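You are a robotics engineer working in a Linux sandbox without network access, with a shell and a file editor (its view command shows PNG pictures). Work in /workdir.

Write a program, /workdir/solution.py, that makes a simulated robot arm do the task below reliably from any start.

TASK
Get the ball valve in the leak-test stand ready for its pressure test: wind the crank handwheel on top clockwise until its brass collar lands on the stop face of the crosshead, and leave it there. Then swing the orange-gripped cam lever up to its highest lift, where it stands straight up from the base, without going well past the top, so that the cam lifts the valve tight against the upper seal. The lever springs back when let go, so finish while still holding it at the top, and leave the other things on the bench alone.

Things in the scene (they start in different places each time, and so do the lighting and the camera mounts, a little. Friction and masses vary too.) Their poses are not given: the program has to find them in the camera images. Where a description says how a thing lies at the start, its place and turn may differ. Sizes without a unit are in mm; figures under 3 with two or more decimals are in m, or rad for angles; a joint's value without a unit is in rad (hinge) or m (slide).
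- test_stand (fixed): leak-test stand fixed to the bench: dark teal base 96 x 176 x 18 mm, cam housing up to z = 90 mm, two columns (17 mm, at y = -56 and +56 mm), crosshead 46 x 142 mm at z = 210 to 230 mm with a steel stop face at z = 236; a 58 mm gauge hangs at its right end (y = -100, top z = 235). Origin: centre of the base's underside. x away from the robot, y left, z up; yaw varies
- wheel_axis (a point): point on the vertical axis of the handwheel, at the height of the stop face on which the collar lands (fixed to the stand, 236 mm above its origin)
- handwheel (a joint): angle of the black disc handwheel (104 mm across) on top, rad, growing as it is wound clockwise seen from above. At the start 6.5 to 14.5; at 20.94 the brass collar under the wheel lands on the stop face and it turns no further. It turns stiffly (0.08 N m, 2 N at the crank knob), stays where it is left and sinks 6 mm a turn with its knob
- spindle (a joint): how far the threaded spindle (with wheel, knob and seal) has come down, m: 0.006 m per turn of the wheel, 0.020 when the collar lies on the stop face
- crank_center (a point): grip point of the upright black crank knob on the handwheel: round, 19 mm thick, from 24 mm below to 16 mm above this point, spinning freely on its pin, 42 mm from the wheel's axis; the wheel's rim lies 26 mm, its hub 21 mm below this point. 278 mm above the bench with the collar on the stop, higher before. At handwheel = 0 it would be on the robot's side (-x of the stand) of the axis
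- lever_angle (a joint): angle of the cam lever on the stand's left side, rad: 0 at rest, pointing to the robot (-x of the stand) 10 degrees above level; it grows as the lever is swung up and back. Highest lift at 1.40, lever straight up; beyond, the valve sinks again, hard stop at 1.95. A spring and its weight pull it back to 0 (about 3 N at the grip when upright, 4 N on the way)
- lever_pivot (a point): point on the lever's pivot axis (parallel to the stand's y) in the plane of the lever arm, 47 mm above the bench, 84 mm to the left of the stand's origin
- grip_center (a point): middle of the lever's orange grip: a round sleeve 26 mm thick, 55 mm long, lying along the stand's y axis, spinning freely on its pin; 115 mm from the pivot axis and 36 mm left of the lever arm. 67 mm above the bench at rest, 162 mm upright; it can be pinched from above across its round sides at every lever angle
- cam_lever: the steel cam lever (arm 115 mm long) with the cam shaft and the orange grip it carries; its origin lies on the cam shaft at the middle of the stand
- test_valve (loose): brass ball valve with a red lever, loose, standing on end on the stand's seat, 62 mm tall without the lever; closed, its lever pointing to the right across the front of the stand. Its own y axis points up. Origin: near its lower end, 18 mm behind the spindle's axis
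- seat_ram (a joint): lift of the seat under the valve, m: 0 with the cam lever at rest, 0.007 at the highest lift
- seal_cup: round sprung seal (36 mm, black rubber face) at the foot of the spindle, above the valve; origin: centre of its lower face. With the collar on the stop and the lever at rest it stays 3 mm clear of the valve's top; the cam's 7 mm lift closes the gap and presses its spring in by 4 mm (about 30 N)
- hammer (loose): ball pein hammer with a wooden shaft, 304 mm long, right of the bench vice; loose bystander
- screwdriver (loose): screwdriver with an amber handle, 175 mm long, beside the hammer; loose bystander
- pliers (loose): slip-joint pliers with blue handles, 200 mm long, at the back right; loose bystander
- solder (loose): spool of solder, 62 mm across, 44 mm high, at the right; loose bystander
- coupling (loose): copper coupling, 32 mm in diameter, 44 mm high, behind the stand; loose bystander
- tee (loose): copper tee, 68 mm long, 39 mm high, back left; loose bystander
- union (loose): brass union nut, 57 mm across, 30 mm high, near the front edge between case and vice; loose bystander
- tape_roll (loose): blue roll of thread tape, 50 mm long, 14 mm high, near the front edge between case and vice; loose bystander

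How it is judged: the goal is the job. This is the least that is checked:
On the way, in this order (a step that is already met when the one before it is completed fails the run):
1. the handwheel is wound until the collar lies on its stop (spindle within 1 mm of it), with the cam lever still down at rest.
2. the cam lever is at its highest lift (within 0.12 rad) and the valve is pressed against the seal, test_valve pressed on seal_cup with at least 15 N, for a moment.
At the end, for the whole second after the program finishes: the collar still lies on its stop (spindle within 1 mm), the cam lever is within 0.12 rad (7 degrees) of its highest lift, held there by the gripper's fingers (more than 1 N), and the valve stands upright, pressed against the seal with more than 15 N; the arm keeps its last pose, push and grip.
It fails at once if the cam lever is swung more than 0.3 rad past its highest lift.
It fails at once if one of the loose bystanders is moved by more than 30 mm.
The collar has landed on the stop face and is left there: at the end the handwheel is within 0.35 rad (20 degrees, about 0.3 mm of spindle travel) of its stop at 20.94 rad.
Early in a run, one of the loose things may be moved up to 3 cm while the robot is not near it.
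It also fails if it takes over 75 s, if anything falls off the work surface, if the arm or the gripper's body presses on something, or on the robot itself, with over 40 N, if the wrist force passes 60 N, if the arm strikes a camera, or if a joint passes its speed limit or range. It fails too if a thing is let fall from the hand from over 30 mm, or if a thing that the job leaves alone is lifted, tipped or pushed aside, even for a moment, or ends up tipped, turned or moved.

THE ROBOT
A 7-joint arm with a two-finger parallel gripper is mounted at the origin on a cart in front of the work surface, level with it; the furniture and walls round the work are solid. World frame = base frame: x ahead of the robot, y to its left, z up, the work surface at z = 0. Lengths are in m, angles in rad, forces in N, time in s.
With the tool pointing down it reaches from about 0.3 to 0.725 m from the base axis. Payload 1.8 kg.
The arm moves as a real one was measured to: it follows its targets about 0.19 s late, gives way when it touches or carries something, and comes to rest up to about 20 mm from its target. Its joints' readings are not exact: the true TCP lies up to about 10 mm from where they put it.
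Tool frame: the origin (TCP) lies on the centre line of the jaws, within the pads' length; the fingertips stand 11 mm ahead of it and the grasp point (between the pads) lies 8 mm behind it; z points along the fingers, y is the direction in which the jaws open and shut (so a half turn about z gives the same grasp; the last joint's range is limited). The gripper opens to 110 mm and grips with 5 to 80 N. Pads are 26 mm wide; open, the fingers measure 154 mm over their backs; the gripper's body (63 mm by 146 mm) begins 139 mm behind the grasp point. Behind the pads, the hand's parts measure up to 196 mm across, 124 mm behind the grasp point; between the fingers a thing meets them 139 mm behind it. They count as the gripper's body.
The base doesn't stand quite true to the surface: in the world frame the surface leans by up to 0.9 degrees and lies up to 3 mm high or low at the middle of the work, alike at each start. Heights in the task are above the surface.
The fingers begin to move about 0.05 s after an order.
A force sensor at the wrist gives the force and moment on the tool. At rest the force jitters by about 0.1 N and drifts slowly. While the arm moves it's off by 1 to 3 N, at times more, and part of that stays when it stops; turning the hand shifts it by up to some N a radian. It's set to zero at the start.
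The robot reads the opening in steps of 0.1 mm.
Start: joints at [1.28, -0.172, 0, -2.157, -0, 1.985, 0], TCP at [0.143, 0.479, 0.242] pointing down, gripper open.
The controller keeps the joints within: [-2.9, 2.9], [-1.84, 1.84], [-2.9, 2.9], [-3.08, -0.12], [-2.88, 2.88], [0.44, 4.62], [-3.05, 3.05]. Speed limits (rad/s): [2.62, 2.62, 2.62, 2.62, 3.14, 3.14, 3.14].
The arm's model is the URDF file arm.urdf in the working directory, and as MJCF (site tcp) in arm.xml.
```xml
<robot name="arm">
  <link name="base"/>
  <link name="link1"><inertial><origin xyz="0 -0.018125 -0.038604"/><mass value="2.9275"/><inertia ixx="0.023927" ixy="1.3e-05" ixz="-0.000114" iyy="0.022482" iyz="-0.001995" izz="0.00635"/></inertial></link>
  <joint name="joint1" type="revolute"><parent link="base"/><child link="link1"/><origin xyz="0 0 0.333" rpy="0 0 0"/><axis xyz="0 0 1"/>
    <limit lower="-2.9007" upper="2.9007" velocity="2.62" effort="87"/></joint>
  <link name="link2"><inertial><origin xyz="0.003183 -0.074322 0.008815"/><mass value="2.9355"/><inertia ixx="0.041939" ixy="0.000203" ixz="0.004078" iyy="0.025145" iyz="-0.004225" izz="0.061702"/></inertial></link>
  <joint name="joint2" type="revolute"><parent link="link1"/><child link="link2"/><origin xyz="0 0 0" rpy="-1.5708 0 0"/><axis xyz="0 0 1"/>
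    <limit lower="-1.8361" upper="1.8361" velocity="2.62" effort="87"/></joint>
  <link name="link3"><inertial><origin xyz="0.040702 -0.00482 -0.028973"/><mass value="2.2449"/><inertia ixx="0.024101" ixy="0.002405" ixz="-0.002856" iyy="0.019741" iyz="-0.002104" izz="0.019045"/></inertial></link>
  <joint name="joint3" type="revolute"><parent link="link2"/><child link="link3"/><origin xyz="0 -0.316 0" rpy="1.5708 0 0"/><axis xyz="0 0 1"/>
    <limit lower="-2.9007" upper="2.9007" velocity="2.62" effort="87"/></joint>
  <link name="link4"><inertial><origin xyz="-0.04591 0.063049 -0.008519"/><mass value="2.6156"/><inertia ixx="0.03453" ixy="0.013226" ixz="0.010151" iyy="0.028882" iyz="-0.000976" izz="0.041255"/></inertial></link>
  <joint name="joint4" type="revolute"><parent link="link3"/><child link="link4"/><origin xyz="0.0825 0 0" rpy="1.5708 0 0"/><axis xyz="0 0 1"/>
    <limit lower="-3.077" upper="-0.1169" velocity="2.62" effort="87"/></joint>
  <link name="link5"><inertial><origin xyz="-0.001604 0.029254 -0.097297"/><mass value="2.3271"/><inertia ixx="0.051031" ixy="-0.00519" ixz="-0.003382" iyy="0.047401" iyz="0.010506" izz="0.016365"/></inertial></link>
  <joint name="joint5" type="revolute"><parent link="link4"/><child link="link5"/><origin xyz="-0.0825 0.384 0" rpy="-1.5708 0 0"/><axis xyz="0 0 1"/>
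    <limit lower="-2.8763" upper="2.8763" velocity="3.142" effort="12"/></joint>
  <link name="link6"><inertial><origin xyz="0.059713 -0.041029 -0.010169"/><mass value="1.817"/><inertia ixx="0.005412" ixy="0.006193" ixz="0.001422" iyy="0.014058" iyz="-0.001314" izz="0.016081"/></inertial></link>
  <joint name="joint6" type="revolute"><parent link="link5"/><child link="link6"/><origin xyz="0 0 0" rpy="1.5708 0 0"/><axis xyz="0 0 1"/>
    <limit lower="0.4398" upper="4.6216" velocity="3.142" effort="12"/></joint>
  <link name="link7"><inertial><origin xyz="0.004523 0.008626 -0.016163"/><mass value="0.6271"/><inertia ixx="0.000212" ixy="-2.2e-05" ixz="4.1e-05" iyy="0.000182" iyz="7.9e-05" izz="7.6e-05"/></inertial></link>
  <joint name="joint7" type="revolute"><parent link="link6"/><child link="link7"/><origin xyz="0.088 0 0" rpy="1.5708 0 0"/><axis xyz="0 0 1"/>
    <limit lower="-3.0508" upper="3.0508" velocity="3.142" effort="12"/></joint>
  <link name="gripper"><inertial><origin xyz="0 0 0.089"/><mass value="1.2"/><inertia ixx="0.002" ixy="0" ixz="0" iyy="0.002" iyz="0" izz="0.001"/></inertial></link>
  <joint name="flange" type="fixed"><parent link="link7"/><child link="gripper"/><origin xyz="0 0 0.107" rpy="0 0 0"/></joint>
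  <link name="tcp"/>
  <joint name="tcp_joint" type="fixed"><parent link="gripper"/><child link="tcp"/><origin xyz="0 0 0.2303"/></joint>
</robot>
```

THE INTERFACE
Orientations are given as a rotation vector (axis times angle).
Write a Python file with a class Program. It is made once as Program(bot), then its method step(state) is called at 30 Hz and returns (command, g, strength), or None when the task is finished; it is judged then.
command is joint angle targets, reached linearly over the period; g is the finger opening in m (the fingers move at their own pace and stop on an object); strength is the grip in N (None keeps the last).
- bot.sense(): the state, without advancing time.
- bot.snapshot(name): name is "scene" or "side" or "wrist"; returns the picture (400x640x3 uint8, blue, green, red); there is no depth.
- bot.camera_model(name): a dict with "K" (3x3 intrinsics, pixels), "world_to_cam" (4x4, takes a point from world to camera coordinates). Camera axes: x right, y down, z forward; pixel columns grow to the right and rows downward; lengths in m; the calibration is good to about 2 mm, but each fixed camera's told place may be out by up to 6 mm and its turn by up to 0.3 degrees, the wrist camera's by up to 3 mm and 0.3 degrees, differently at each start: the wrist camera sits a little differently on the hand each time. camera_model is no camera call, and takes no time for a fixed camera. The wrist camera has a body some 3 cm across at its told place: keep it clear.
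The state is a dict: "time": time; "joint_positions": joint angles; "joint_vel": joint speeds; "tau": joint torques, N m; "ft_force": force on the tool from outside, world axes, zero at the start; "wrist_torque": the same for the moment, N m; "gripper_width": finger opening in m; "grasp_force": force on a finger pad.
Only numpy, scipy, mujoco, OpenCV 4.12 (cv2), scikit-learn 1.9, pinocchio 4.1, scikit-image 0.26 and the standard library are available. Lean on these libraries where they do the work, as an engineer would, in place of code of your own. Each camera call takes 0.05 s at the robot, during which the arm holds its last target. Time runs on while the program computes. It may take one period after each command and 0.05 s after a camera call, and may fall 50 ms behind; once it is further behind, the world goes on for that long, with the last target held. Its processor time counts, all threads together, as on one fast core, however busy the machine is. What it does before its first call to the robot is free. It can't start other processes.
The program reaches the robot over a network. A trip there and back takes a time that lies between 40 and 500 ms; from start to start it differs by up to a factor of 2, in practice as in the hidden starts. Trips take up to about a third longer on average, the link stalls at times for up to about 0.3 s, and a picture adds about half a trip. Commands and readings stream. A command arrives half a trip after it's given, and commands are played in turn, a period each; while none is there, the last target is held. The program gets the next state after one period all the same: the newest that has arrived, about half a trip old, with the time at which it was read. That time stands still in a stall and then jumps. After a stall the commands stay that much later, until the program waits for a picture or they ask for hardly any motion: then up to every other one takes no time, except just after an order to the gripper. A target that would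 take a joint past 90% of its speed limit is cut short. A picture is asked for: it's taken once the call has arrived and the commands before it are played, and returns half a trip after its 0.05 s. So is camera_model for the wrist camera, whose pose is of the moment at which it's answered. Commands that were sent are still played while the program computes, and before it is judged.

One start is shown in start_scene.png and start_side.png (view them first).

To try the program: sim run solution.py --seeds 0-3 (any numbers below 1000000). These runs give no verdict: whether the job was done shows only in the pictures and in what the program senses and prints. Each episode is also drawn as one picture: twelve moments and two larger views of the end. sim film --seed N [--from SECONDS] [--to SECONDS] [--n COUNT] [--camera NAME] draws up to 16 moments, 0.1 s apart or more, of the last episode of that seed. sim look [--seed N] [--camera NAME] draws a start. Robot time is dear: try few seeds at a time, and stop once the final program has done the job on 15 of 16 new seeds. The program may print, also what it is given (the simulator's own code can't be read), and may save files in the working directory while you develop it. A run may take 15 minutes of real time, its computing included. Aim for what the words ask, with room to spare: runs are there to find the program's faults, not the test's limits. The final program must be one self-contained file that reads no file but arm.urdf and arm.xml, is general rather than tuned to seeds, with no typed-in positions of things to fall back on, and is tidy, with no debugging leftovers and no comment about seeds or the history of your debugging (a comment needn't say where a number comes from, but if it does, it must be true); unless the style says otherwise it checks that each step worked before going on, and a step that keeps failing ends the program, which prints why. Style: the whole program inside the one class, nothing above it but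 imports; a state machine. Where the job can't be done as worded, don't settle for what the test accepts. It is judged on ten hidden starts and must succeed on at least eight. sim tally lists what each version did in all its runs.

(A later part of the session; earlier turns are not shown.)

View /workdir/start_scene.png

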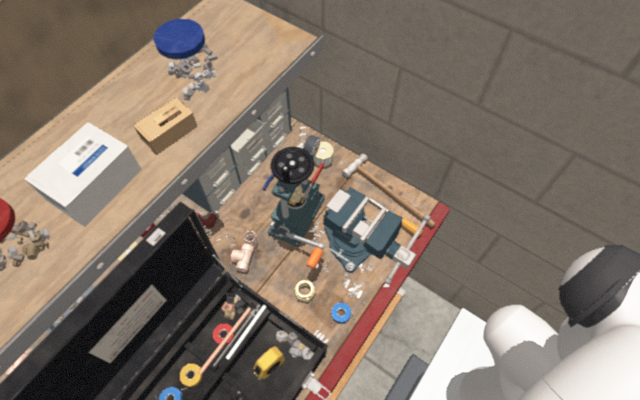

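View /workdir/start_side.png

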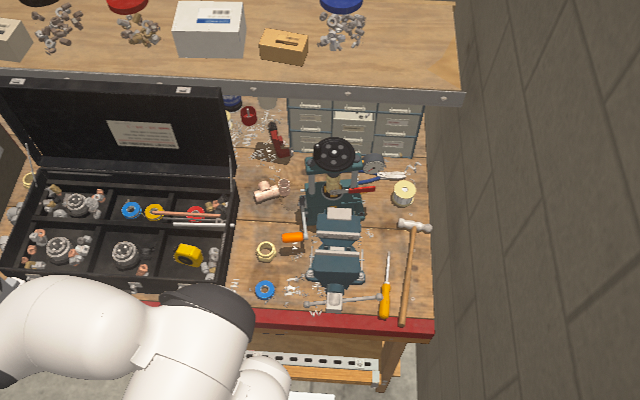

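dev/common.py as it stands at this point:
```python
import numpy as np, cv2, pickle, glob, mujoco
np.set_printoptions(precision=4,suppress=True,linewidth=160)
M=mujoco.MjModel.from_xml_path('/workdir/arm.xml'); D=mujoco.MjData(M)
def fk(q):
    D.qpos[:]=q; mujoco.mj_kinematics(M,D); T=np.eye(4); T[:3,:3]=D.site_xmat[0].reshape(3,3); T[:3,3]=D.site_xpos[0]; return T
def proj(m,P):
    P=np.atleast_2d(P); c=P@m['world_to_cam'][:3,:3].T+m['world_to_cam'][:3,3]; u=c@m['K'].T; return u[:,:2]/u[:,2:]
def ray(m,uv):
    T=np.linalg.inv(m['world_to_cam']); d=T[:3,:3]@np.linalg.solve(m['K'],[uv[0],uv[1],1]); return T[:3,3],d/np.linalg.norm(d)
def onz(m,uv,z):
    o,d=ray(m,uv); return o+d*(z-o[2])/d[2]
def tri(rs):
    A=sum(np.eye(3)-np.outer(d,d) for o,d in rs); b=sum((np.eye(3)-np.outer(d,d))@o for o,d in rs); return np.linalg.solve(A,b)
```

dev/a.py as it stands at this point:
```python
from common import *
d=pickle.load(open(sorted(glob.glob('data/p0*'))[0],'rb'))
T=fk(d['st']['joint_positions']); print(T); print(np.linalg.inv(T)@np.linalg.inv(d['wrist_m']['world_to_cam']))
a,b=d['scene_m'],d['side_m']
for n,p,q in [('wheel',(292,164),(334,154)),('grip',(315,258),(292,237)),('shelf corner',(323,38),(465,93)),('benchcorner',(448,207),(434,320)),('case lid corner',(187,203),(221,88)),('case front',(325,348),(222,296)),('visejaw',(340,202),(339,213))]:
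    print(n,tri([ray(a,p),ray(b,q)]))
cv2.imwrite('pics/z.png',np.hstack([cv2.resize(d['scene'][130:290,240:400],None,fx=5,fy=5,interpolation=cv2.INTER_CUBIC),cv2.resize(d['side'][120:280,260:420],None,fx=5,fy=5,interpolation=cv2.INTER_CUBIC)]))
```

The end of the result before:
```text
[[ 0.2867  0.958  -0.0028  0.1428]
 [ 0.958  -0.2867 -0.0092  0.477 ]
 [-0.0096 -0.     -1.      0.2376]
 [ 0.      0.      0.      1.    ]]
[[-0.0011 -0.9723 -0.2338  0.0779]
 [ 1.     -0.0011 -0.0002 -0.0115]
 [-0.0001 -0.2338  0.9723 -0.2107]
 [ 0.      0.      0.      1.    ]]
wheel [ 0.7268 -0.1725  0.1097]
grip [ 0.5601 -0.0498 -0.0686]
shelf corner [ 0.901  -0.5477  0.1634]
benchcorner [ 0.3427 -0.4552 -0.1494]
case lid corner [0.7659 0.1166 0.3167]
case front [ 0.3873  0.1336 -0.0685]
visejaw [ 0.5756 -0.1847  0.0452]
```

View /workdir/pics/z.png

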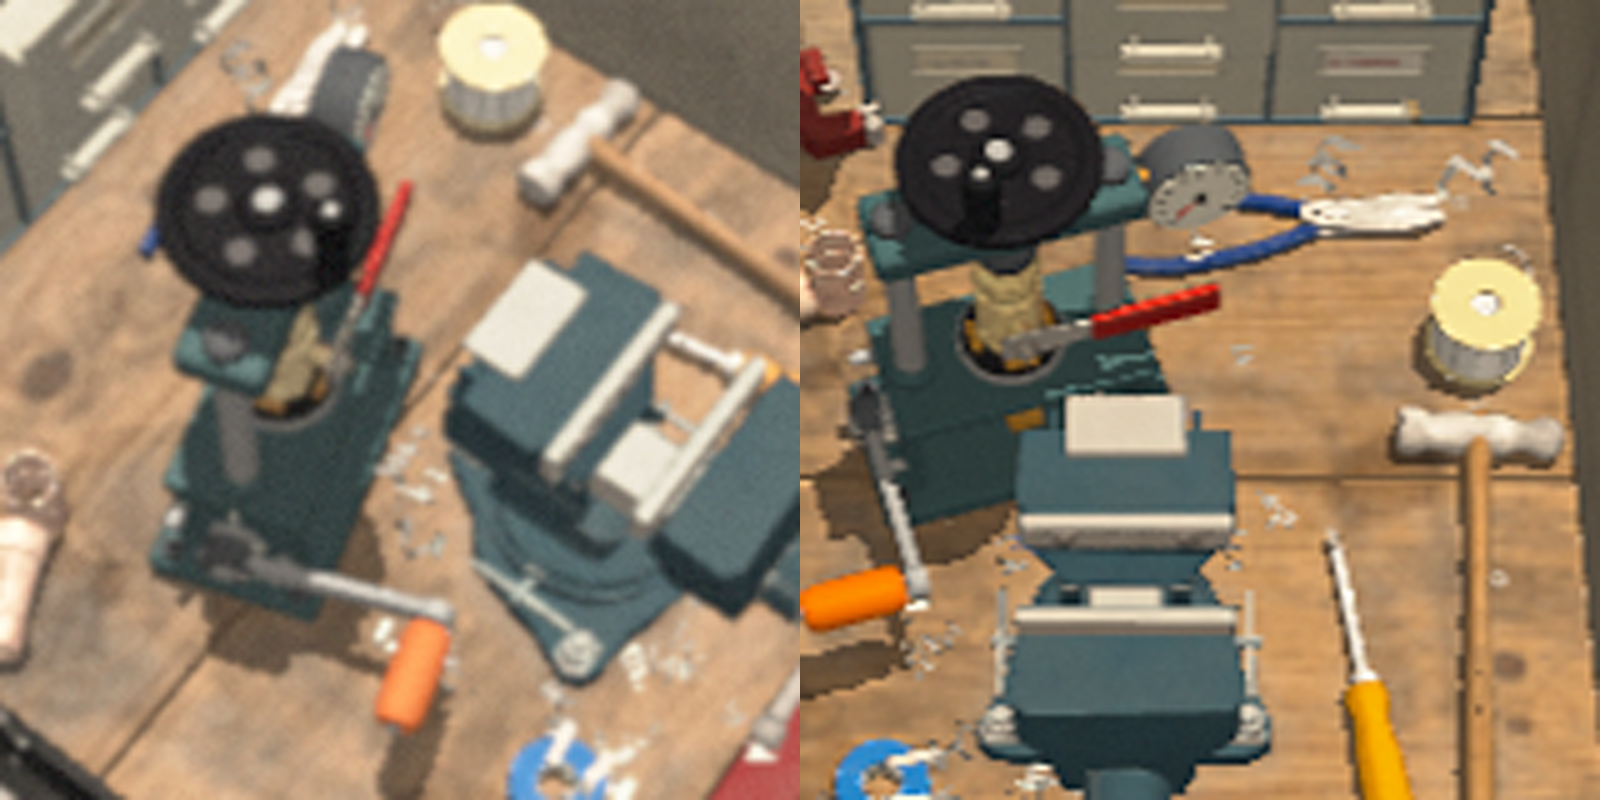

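```bash
cd /workdir; cat > dev/a.py <<'E'
from common import *
for i,f in enumerate(sorted(glob.glob('data/p0*'))):
    d=pickle.load(open(f,'rb'))
    cv2.imwrite('pics/z%d.png'%i,np.vstack([cv2.resize(d[c],None,fx=2,fy=2,interpolation=cv2.INTER_CUBIC) for c in ['scene','side']]))
d=pickle.load(open(sorted(glob.glob('data/p0*'))[0],'rb'))
a,b=d['scene_m'],d['side_m']
for n,p,q in [('hub',(267,200),(998,150)),('knob',(330,209),(981,173)),('grip',(412,673),(850,598)),('anvil',(526,320),(1125,425)),('solder',(492,47),(1485,302))]:
    print(n,tri([ray(a,(240+(p[0]-2)/5,130+(p[1]-2)/5)),ray(b,(260+(q[0]-802)/5,120+(q[1]-2)/5))]))
E
python3 dev/a.py
```

View /workdir/pics/z0.png

```text
hub [ 0.6433 -0.0881  0.2587]
knob [ 0.6017 -0.083   0.2983]
grip [ 0.4987 -0.0042  0.0583]
anvil [ 0.5385 -0.1497  0.1694]
solder [ 0.7021 -0.3565  0.0245]
```

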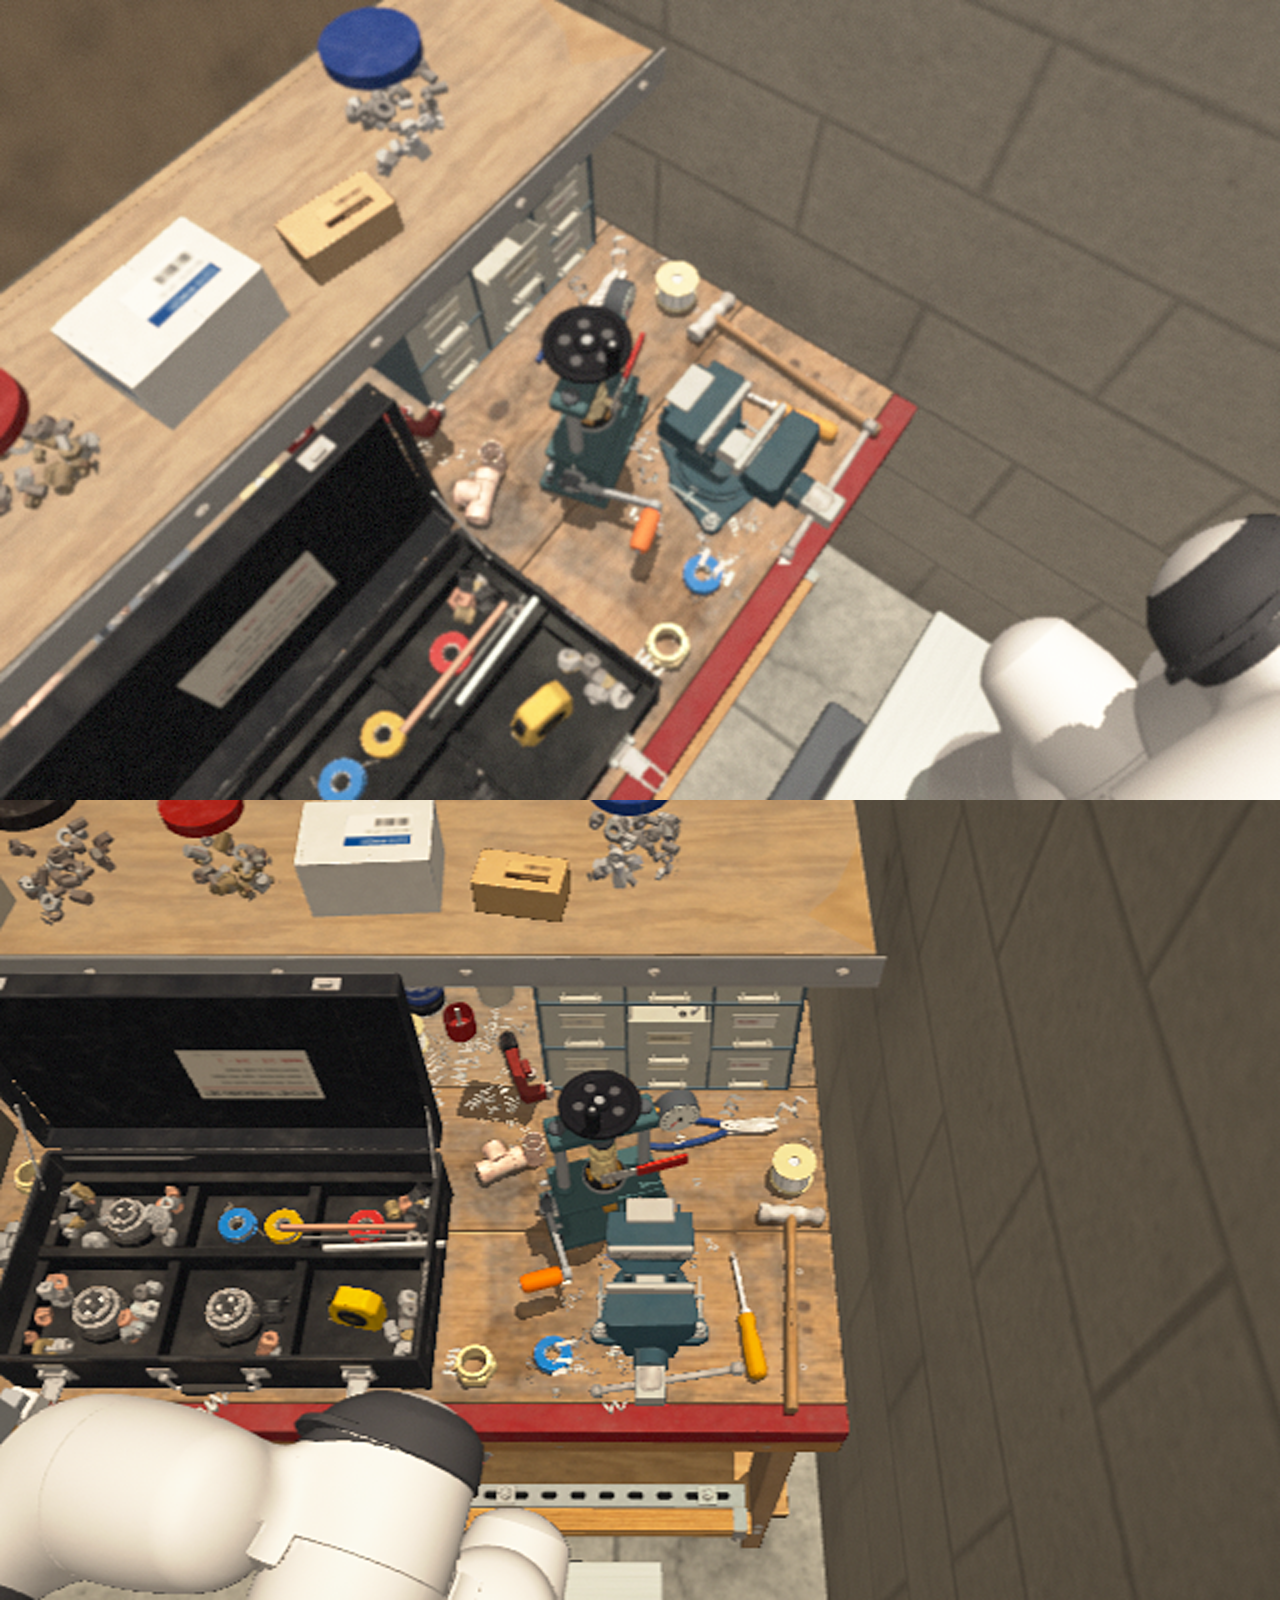

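```bash
cd /workdir; cat > dev/a.py <<'E'
from common import *
d=pickle.load(open(sorted(glob.glob('data/p0*'))[0],'rb'))
a,b=d['scene_m'],d['side_m']
for n,p,q in [('shelf',(665,48),(886,957)),('lid top back',(366,383),(400,975)),('lid latch',(316,452),(326,984)),('case fr',(660,685),(432,1362)),('case rear',(462,535),(440,1155)),('bench',(915,407),(848,1432)),('box',(362,172),(568,853)),('union',(667,640),(475,1360)),('vise front',(820,425),(695,1322))]:
    print(n,tri([ray(a,(p[0]/2,p[1]/2)),ray(b,(q[0]/2,(q[1]-800)/2))]))
E
python3 dev/a.py
```

```text
shelf [ 0.7912 -0.4408  0.3452]
lid top back [0.7194 0.1358 0.3991]
lid latch [0.699  0.2155 0.4085]
case fr [0.3776 0.1312 0.0522]
case rear [0.6665 0.1403 0.092 ]
bench [ 0.3165 -0.4069 -0.0264]
box [ 0.9114 -0.0497  0.3993]
union [0.4014 0.0802 0.0126]
vise front [ 0.3867 -0.2032  0.1644]
```

```bash
cd /workdir; cat > dev/coarse.py <<'E'
from common import *
def blobs(img):
    hsv=cv2.cvtColor(img,cv2.COLOR_BGR2HSV)
    m=cv2.inRange(hsv,(5,150,110),(17,255,255))
    n,l,s,c=cv2.connectedComponentsWithStats(m)
    return [(c[i],s[i,4],np.median(hsv[l==i],0)) for i in range(1,n) if s[i,4]>=30]
for f in sorted(glob.glob('data/p0*')):
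    d=pickle.load(open(f,'rb'))
    for c in ['scene','side']:
        print(c,blobs(d[c]))
for f in ['start_scene.png','start_side.png','pics/look_1.png','pics/look_2.png','pics/look_3.png']: print(f,blobs(cv2.imread(f)))
E
python3 dev/coarse.py
cat > dev/probe1.py <<'E'
import numpy as np, cv2, pickle, time, mujoco
from scipy.spatial.transform import Rotation as Rot
class Program:
    def __init__(s,bot):
        s.bot=bot; s.M=mujoco.MjModel.from_xml_path('arm.xml'); s.D=mujoco.MjData(s.M)
        s.log=[]; s.shots=[]; s.gen=s.run(); s.g=0.11; s.q=None
    def fk(s,q):
        s.D.qpos[:]=q; mujoco.mj_kinematics(s.M,s.D); return s.D.site_xpos[0].copy(), s.D.site_xmat[0].reshape(3,3).copy()
    def ik(s,p,R,q):
        q=q.copy(); J=np.zeros((6,7))
        for _ in range(40):
            pp,RR=s.fk(q); mujoco.mj_comPos(s.M,s.D); mujoco.mj_jacSite(s.M,s.D,J[:3],J[3:],0)
            e=np.r_[p-pp,Rot.from_matrix(R@RR.T).as_rotvec()]
            A=np.vstack([J,[0,0,.3,0,0,0,0],.01*np.eye(7)]); dq=np.linalg.lstsq(A,np.r_[e,-.3*q[2],np.zeros(7)],rcond=None)[0]
            q+=dq*min(1,.3/max(abs(dq).max(),1e-9))
            if abs(dq).max()<1e-5: break
        return q
    def ori(s,yaw,tilt,spin=0):
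        return Rot.from_euler('ZYZ',[yaw,-tilt,spin]).as_matrix()@np.diag([1.,-1,-1])
    def go(s,p,R,T,hold=.8):
        q1=s.ik(np.array(p),R,s.q); q0=s.q.copy(); n=int(T*30)
        for i in range(1,n+1):
            u=i/n; s.q=q0+(q1-q0)*u**3*(10-15*u+6*u*u); yield
        for i in range(int(hold*30)): yield
        print('err',(s.fk(s.st['joint_positions'])[0]-p)*1000,s.st['joint_positions']-s.q,s.st['ft_force'])
    def shot(s,c):
        im=s.bot.snapshot(c); m=s.bot.camera_model(c); st=s.bot.sense(); s.shots.append((c,im,m,st)); return im,m
    def run(s):
        np.set_printoptions(precision=4,suppress=True)
        s.shot('scene'); s.shot('side')
        yield from s.go([.52,-.05,.45],s.ori(0,.25),3); s.shot('wrist')
        yield from s.go([.62,-.09,.40],s.ori(0,.25),1.2); s.shot('wrist')
        yield from s.go([.62,-.09,.36],s.ori(0,.25),1); s.shot('wrist');s.shot('scene'); s.shot('side')
        for i in range(240):
            a=2*np.pi*i/120
            s.q=s.ik(np.array([.62+.042*np.sin(a),-.09+.042*(np.cos(a)-1),.36]),s.ori(0,.25),s.q); yield
        yield from s.go([.52,.02,.36],s.ori(0,.2,-np.pi/2),1.8); s.shot('wrist')
        yield from s.go([.50,.02,.25],s.ori(0,.2,-np.pi/2),1.); s.shot('wrist');s.shot('scene'); s.shot('side')
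        pickle.dump((s.log,s.shots),open('data/p1_%d.pkl'%(time.time()*1000),'wb'))
    def step(s,st):
        s.st=st
        if s.q is None: s.q=np.array(st['joint_positions'])
        try: next(s.gen)
        except StopIteration: return None
        s.log.append((st,s.q.copy()))
        return s.q,s.g,None
E
sim run dev/probe1.py --seeds 1
```

```text
scene [(array([413.1562, 216.7188]), np.int32(32), array([ 16., 165., 212.])), (array([322.1691, 264.7246]), np.int32(207), array([ 12., 167., 251.]))]
side [(array([270.3252, 239.3592]), np.int32(206), array([ 14. , 255. , 248.5])), (array([395.8289, 273.6579]), np.int32(76), array([ 15., 152., 203.])), (array([385.3824, 324.2353]), np.int32(34), array([ 15., 161., 111.])), (array([314.9429, 340.8286]), np.int32(35), array([ 16., 158., 116.])), (array([318.4269, 360.2849]), np.int32(1218), array([ 16., 171., 221.]))]
scene [(array([258.9318, 257.5568]), np.int32(176), array([ 12., 157., 252.]))]
side [(array([256.6398, 206.6025]), np.int32(161), array([ 14., 255., 247.])), (array([229.2308, 367.1026]), np.int32(39), array([ 16., 165., 221.])), (array([322.0686, 370.1364]), np.int32(1166), array([ 16., 161., 216.]))]
start_scene.png [(array([407.9032, 227.4516]), np.int32(62), array([ 17., 165., 208.])), (array([314.4769, 257.2718]), np.int32(195), array([ 12., 167., 248.]))]
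start_side.png [(array([291.8895, 237.0884]), np.int32(181), array([ 15., 255., 240.])), (array([329.6878, 373.39  ]), np.int32(900), array([ 16., 156., 216.]))]
pics/look_1.png [(array([413.0303, 216.303 ]), np.int32(33), array([ 16., 164., 214.])), (array([322.1538, 264.8365]), np.int32(208), array([ 11., 167., 250.]))]
pics/look_2.png [(array([310.7371, 258.9175]), np.int32(194), array([ 12., 166., 251.]))]
pics/look_3.png [(array([306.2513, 279.2565]), np.int32(191), array([ 12., 162., 253.]))]
seed 1: ran (23.32 s)
  peaks (forces smoothed over 0.04 s; joint_speed as a share of its limit): {'wrist_N': 1.31, 'joint_speed': 0.58}
  printed:
    err [  2.5223  -3.5108 -11.5067] [ 0.0186  0.0095 -0.0123 -0.0172 -0.0206  0.0182  0.0154] [-0.1222  0.403  -0.0677]
    err [ -7.268   -2.3074 -10.4851] [ 0.0164 -0.0035 -0.0122 -0.0216 -0.0206 -0.0031  0.0203] [-0.5649  0.23   -0.1431]
    err [-3.9901 -2.8347 -7.7886] [ 0.0156  0.0171 -0.0121  0.0128 -0.0211 -0.0246  0.0214] [-0.4494  0.0034  0.0446]
    err [ 4.8529  1.6974 -7.9012] [-0.0101  0.0276  0.0032  0.0112  0.0184  0.0028 -0.0226] [-0.2398  0.4924 -0.1741]
    err [-2.0103 -0.1041 -8.4419] [-0.0112  0.0305  0.0032  0.0194  0.0193 -0.0232 -0.0258] [-0.3377  0.4277 -0.162 ]
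seed 1 drawn, picture: /workdir/pics/film_3_1.png
1 run
```

```bash
cd /workdir; cat > dev/a.py <<'E'
from common import *
log,shots=pickle.load(open(sorted(glob.glob('data/p1*'))[0],'rb'))
W=[s for s in shots if s[0]=='wrist']
for c,im,m,st in W:
    T=fk(st['joint_positions']); print(st['time'],T[:3,3],(np.linalg.inv(T)@np.linalg.inv(m['world_to_cam']))[:3].ravel())
ims=[s[1] for s in W]+[shots[-1][1]]
cv2.imwrite('pics/z.png',cv2.resize(np.vstack([np.hstack(ims[i:i+2]) for i in (0,2,4)]),None,fx=1.5,fy=1.5,interpolation=cv2.INTER_CUBIC))
t=np.array([s['time'] for s,q in log]); q=np.array([s['joint_positions'] for s,q in log]); qc=np.array([q for s,q in log]); f=np.array([s['ft_force'] for s,q in log])
p=np.array([fk(x)[:3,3] for x in q]); pc=np.array([fk(x)[:3,3] for x in qc])
try:
    import matplotlib; matplotlib.use('Agg'); import matplotlib.pyplot as P
    fig,ax=P.subplots(4,1,figsize=(14,12)); ax[0].plot(t,q-qc);ax[0].set_ylim(-.08,.08); ax[1].plot(t,(p-pc)*1e3);ax[1].set_ylim(-30,30); ax[2].plot(t,f); ax[3].plot(p[240:500,0],p[240:500,1],pc[240:500,0],pc[240:500,1]); ax[3].axis('equal'); P.savefig('pics/plot.png')
except Exception as e: print(e)
E
python3 dev/a.py
```

View /workdir/pics/z.png

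```text
4.2917 [ 0.5225 -0.0535  0.4385] [-0.0011 -0.9723 -0.2338  0.0779  1.     -0.0011 -0.0002 -0.0115 -0.0001 -0.2338  0.9723 -0.2107]
6.5167 [ 0.6127 -0.0923  0.3895] [-0.0011 -0.9723 -0.2338  0.0779  1.     -0.0011 -0.0002 -0.0115 -0.0001 -0.2338  0.9723 -0.2107]
8.5417 [ 0.616  -0.0928  0.3522] [-0.0011 -0.9723 -0.2338  0.0779  1.     -0.0011 -0.0002 -0.0115 -0.0001 -0.2338  0.9723 -0.2107]
19.6667 [0.5249 0.0217 0.3521] [-0.0011 -0.9723 -0.2338  0.0779  1.     -0.0011 -0.0002 -0.0115 -0.0001 -0.2338  0.9723 -0.2107]
21.6917 [0.4979 0.0199 0.2414] [-0.0011 -0.9723 -0.2338  0.0779  1.     -0.0011 -0.0002 -0.0116 -0.0001 -0.2338  0.9723 -0.2107]
No module named 'matplotlib'
```

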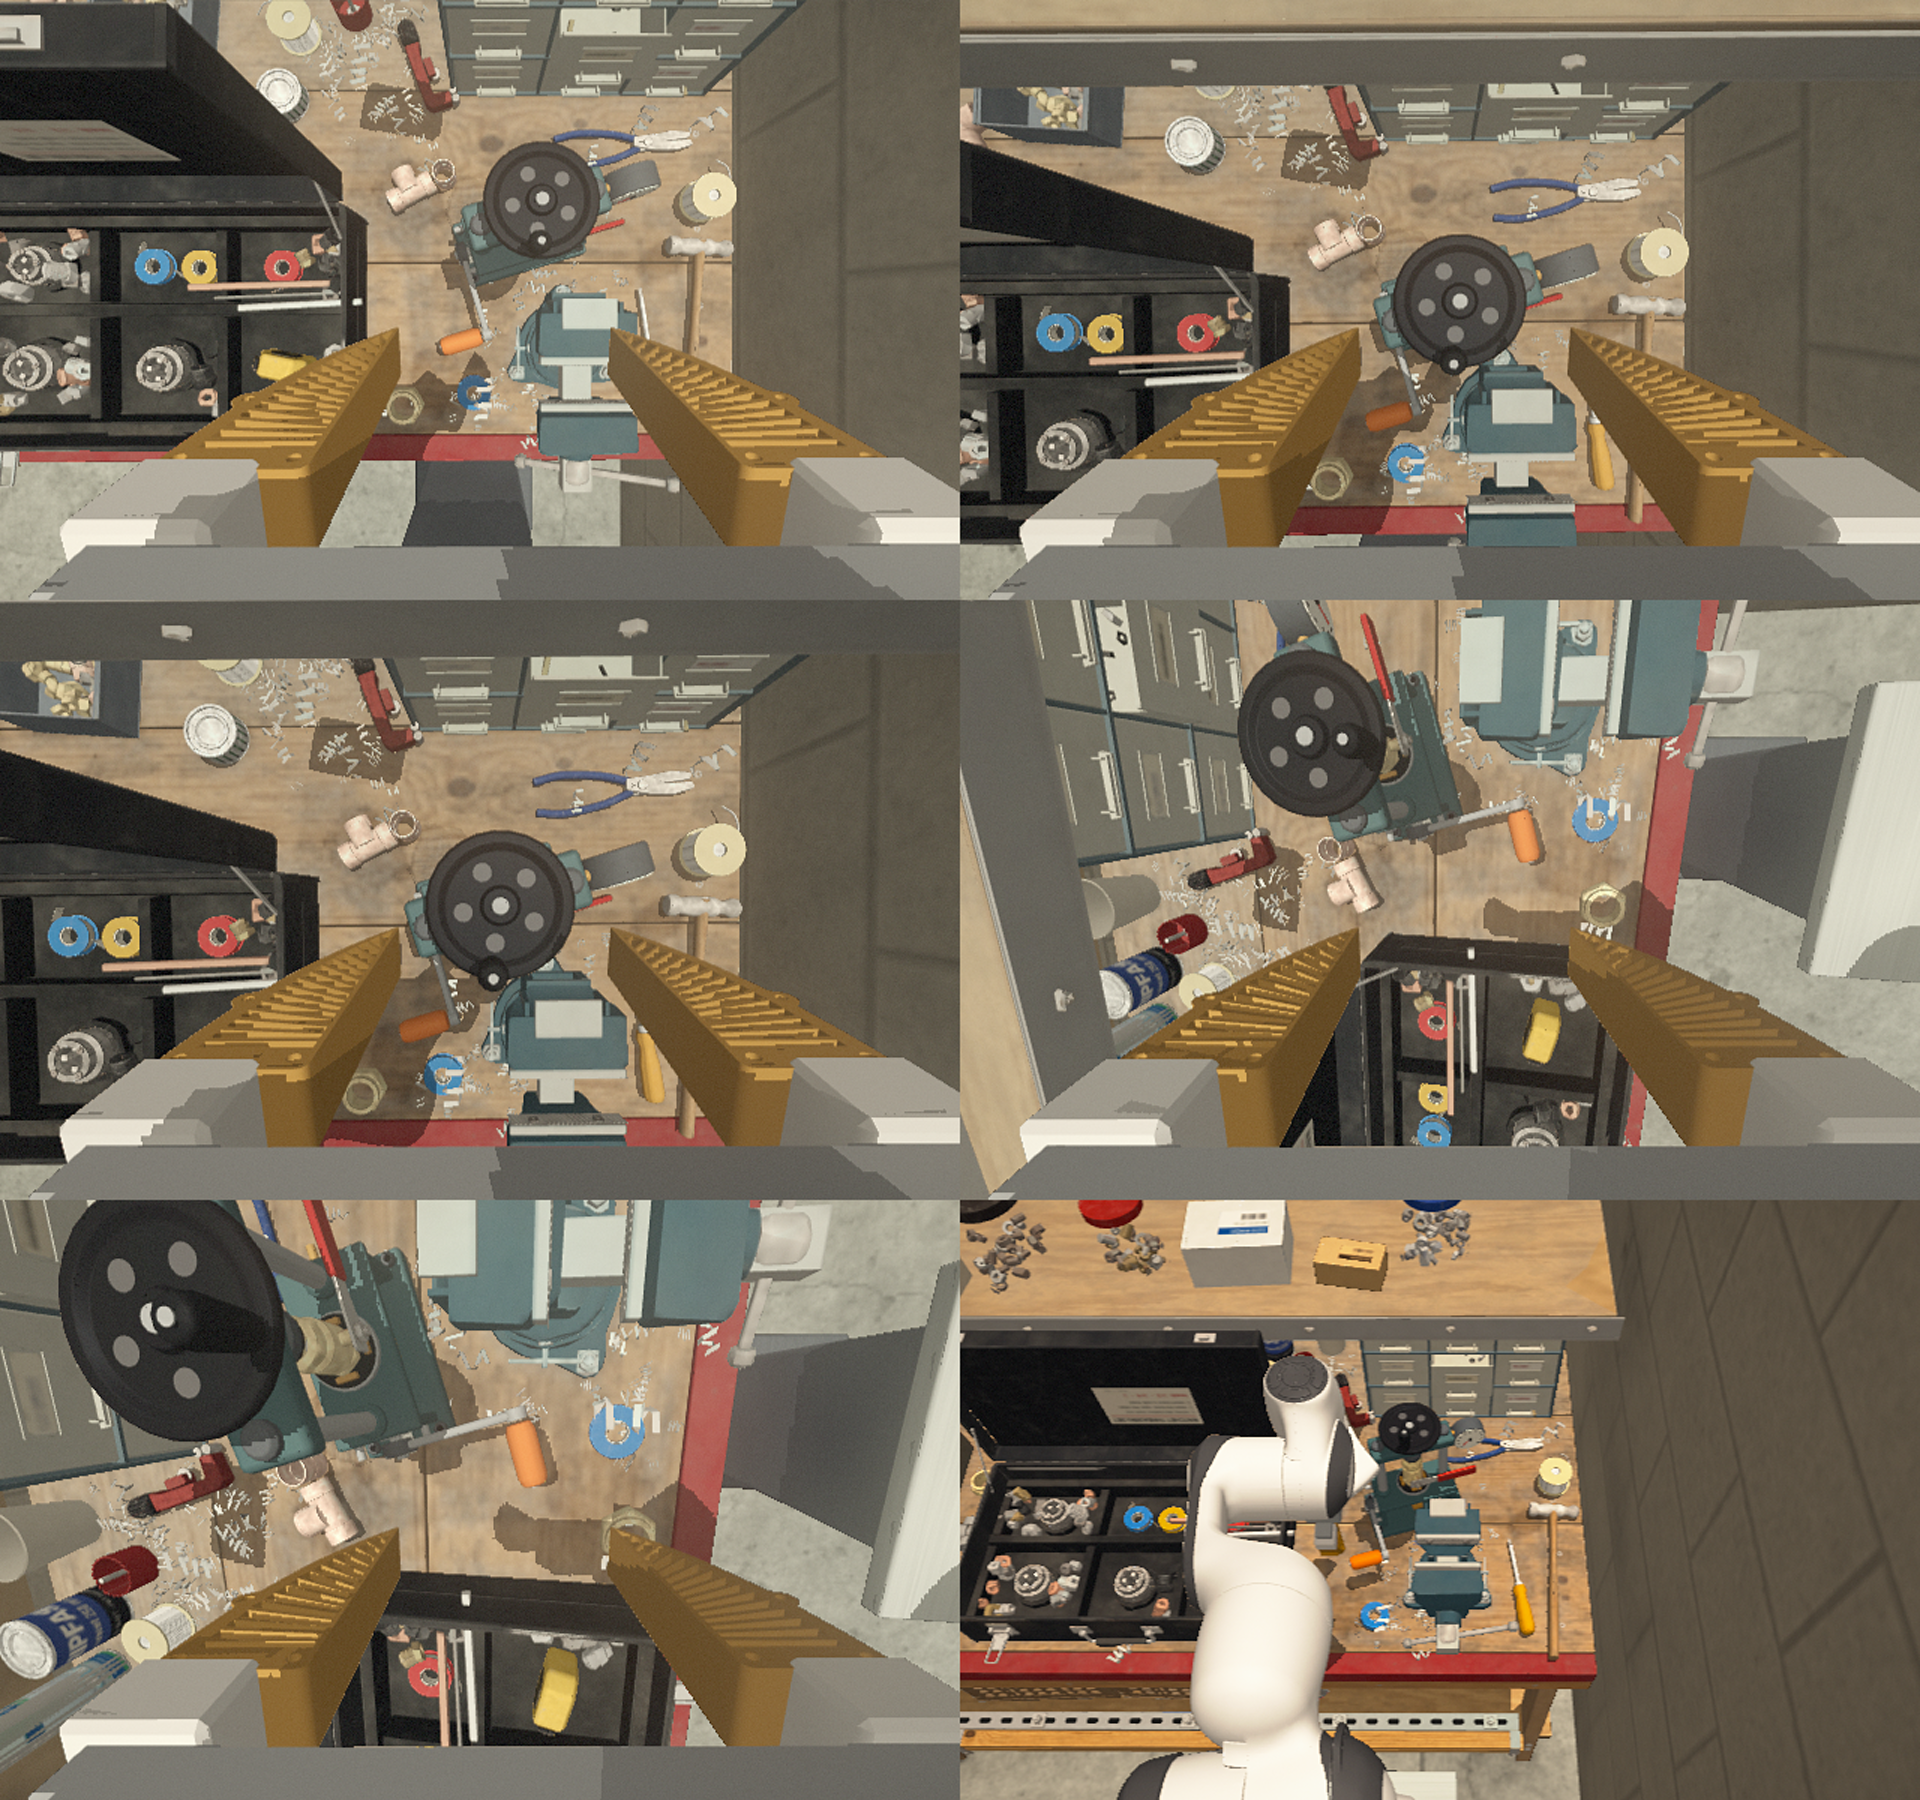

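```bash
cd /workdir; cat >> dev/common.py <<'E'
COL=[(0,0,220),(0,150,0),(220,0,0),(0,160,220),(200,0,200),(180,180,0),(0,0,0)]
def panel(t,Y,title,lim=None,W=1500,H=230):
    Y=np.asarray(Y).reshape(len(t),-1); lo,hi=lim or (np.nanmin(Y),np.nanmax(Y)+1e-9); im=np.full((H,W,3),255,np.uint8)
    X=lambda x:50+(x-t[0])/(t[-1]-t[0])*(W-60); V=lambda y:H-15-(y-lo)/(hi-lo)*(H-30)
    for y in np.linspace(lo,hi,5): cv2.line(im,(50,int(V(y))),(W,int(V(y))),(210,)*3); cv2.putText(im,'%.3g'%y,(0,int(V(y))+4),0,.4,(0,0,0))
    for x in range(int(t[0])+1,int(t[-1])+1): cv2.line(im,(int(X(x)),0),(int(X(x)),H-12),(225,)*3); cv2.putText(im,str(x),(int(X(x))-5,H-2),0,.35,(0,0,0))
    for i in range(Y.shape[1]): cv2.polylines(im,[np.c_[X(t),V(np.clip(Y[:,i],lo,hi))].astype(np.int32)],False,COL[i],1,cv2.LINE_AA)
    cv2.putText(im,title,(60,12),0,.5,(0,0,0)); return im
E
cat > dev/a.py <<'E'
from common import *
log,shots=pickle.load(open(sorted(glob.glob('data/p1*'))[0],'rb'))
t=np.array([s['time'] for s,q in log]); q=np.array([s['joint_positions'] for s,q in log]); qc=np.array([q for s,q in log]); f=np.array([s['ft_force'] for s,q in log]); tau=np.array([s['tau'] for s,q in log])
p=np.array([fk(x)[:3,3] for x in q]); pc=np.array([fk(x)[:3,3] for x in qc])
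sl=slice(225,490)
P=[panel(t[sl],np.c_[q[sl,j],qc[sl,j]],'q%d'%(j+1),H=170) for j in range(7)]
cv2.imwrite('pics/plot.png',np.vstack(P+[panel(t,f,'f'),panel(t[1:],np.diff(t),'dt',(0,.2),H=120)]))
# fit delay + deadband
from scipy.optimize import least_squares
for j in range(7):
    def sim(x):
        d,tc,b,o=x; u=np.interp(np.arange(len(t))-d*30,np.arange(len(t)),qc[:,j])+o; y=np.zeros(len(t)); y[224]=q[224,j]
        for i in range(225,490):
            e=u[i]-y[i-1]; y[i]=y[i-1]+np.sign(e)*max(abs(e)-b,0)*(1-np.exp(-1/30/tc))
        return (y-q[:,j])[260:490]
    r=least_squares(sim,[.12,.1,.01,0],bounds=([0,.005,0,-.1],[1,1,.1,.1])); print(j,r.x,r.fun.std())
E
python3 dev/a.py
```

View /workdir/pics/plot.png

```text
0 [0.1878 0.1108 0.0084 0.001 ] 0.003851570965488551
1 [0.2749 0.0988 0.0191 0.0108] 0.0010126319304940442
2 [0.     1.     0.0092 0.0082] 0.004699492326704893
3 [ 0.207   0.1867  0.0242 -0.0034] 0.0023374524743652514
4 [ 0.2514  0.0437  0.0203 -0.0012] 4.6030873933037155e-05
5 [ 0.5808  0.5302  0.0111 -0.0012] 0.002096675153186859
6 [0.2056 0.1146 0.02   0.    ] 0.0026139639498500007
```

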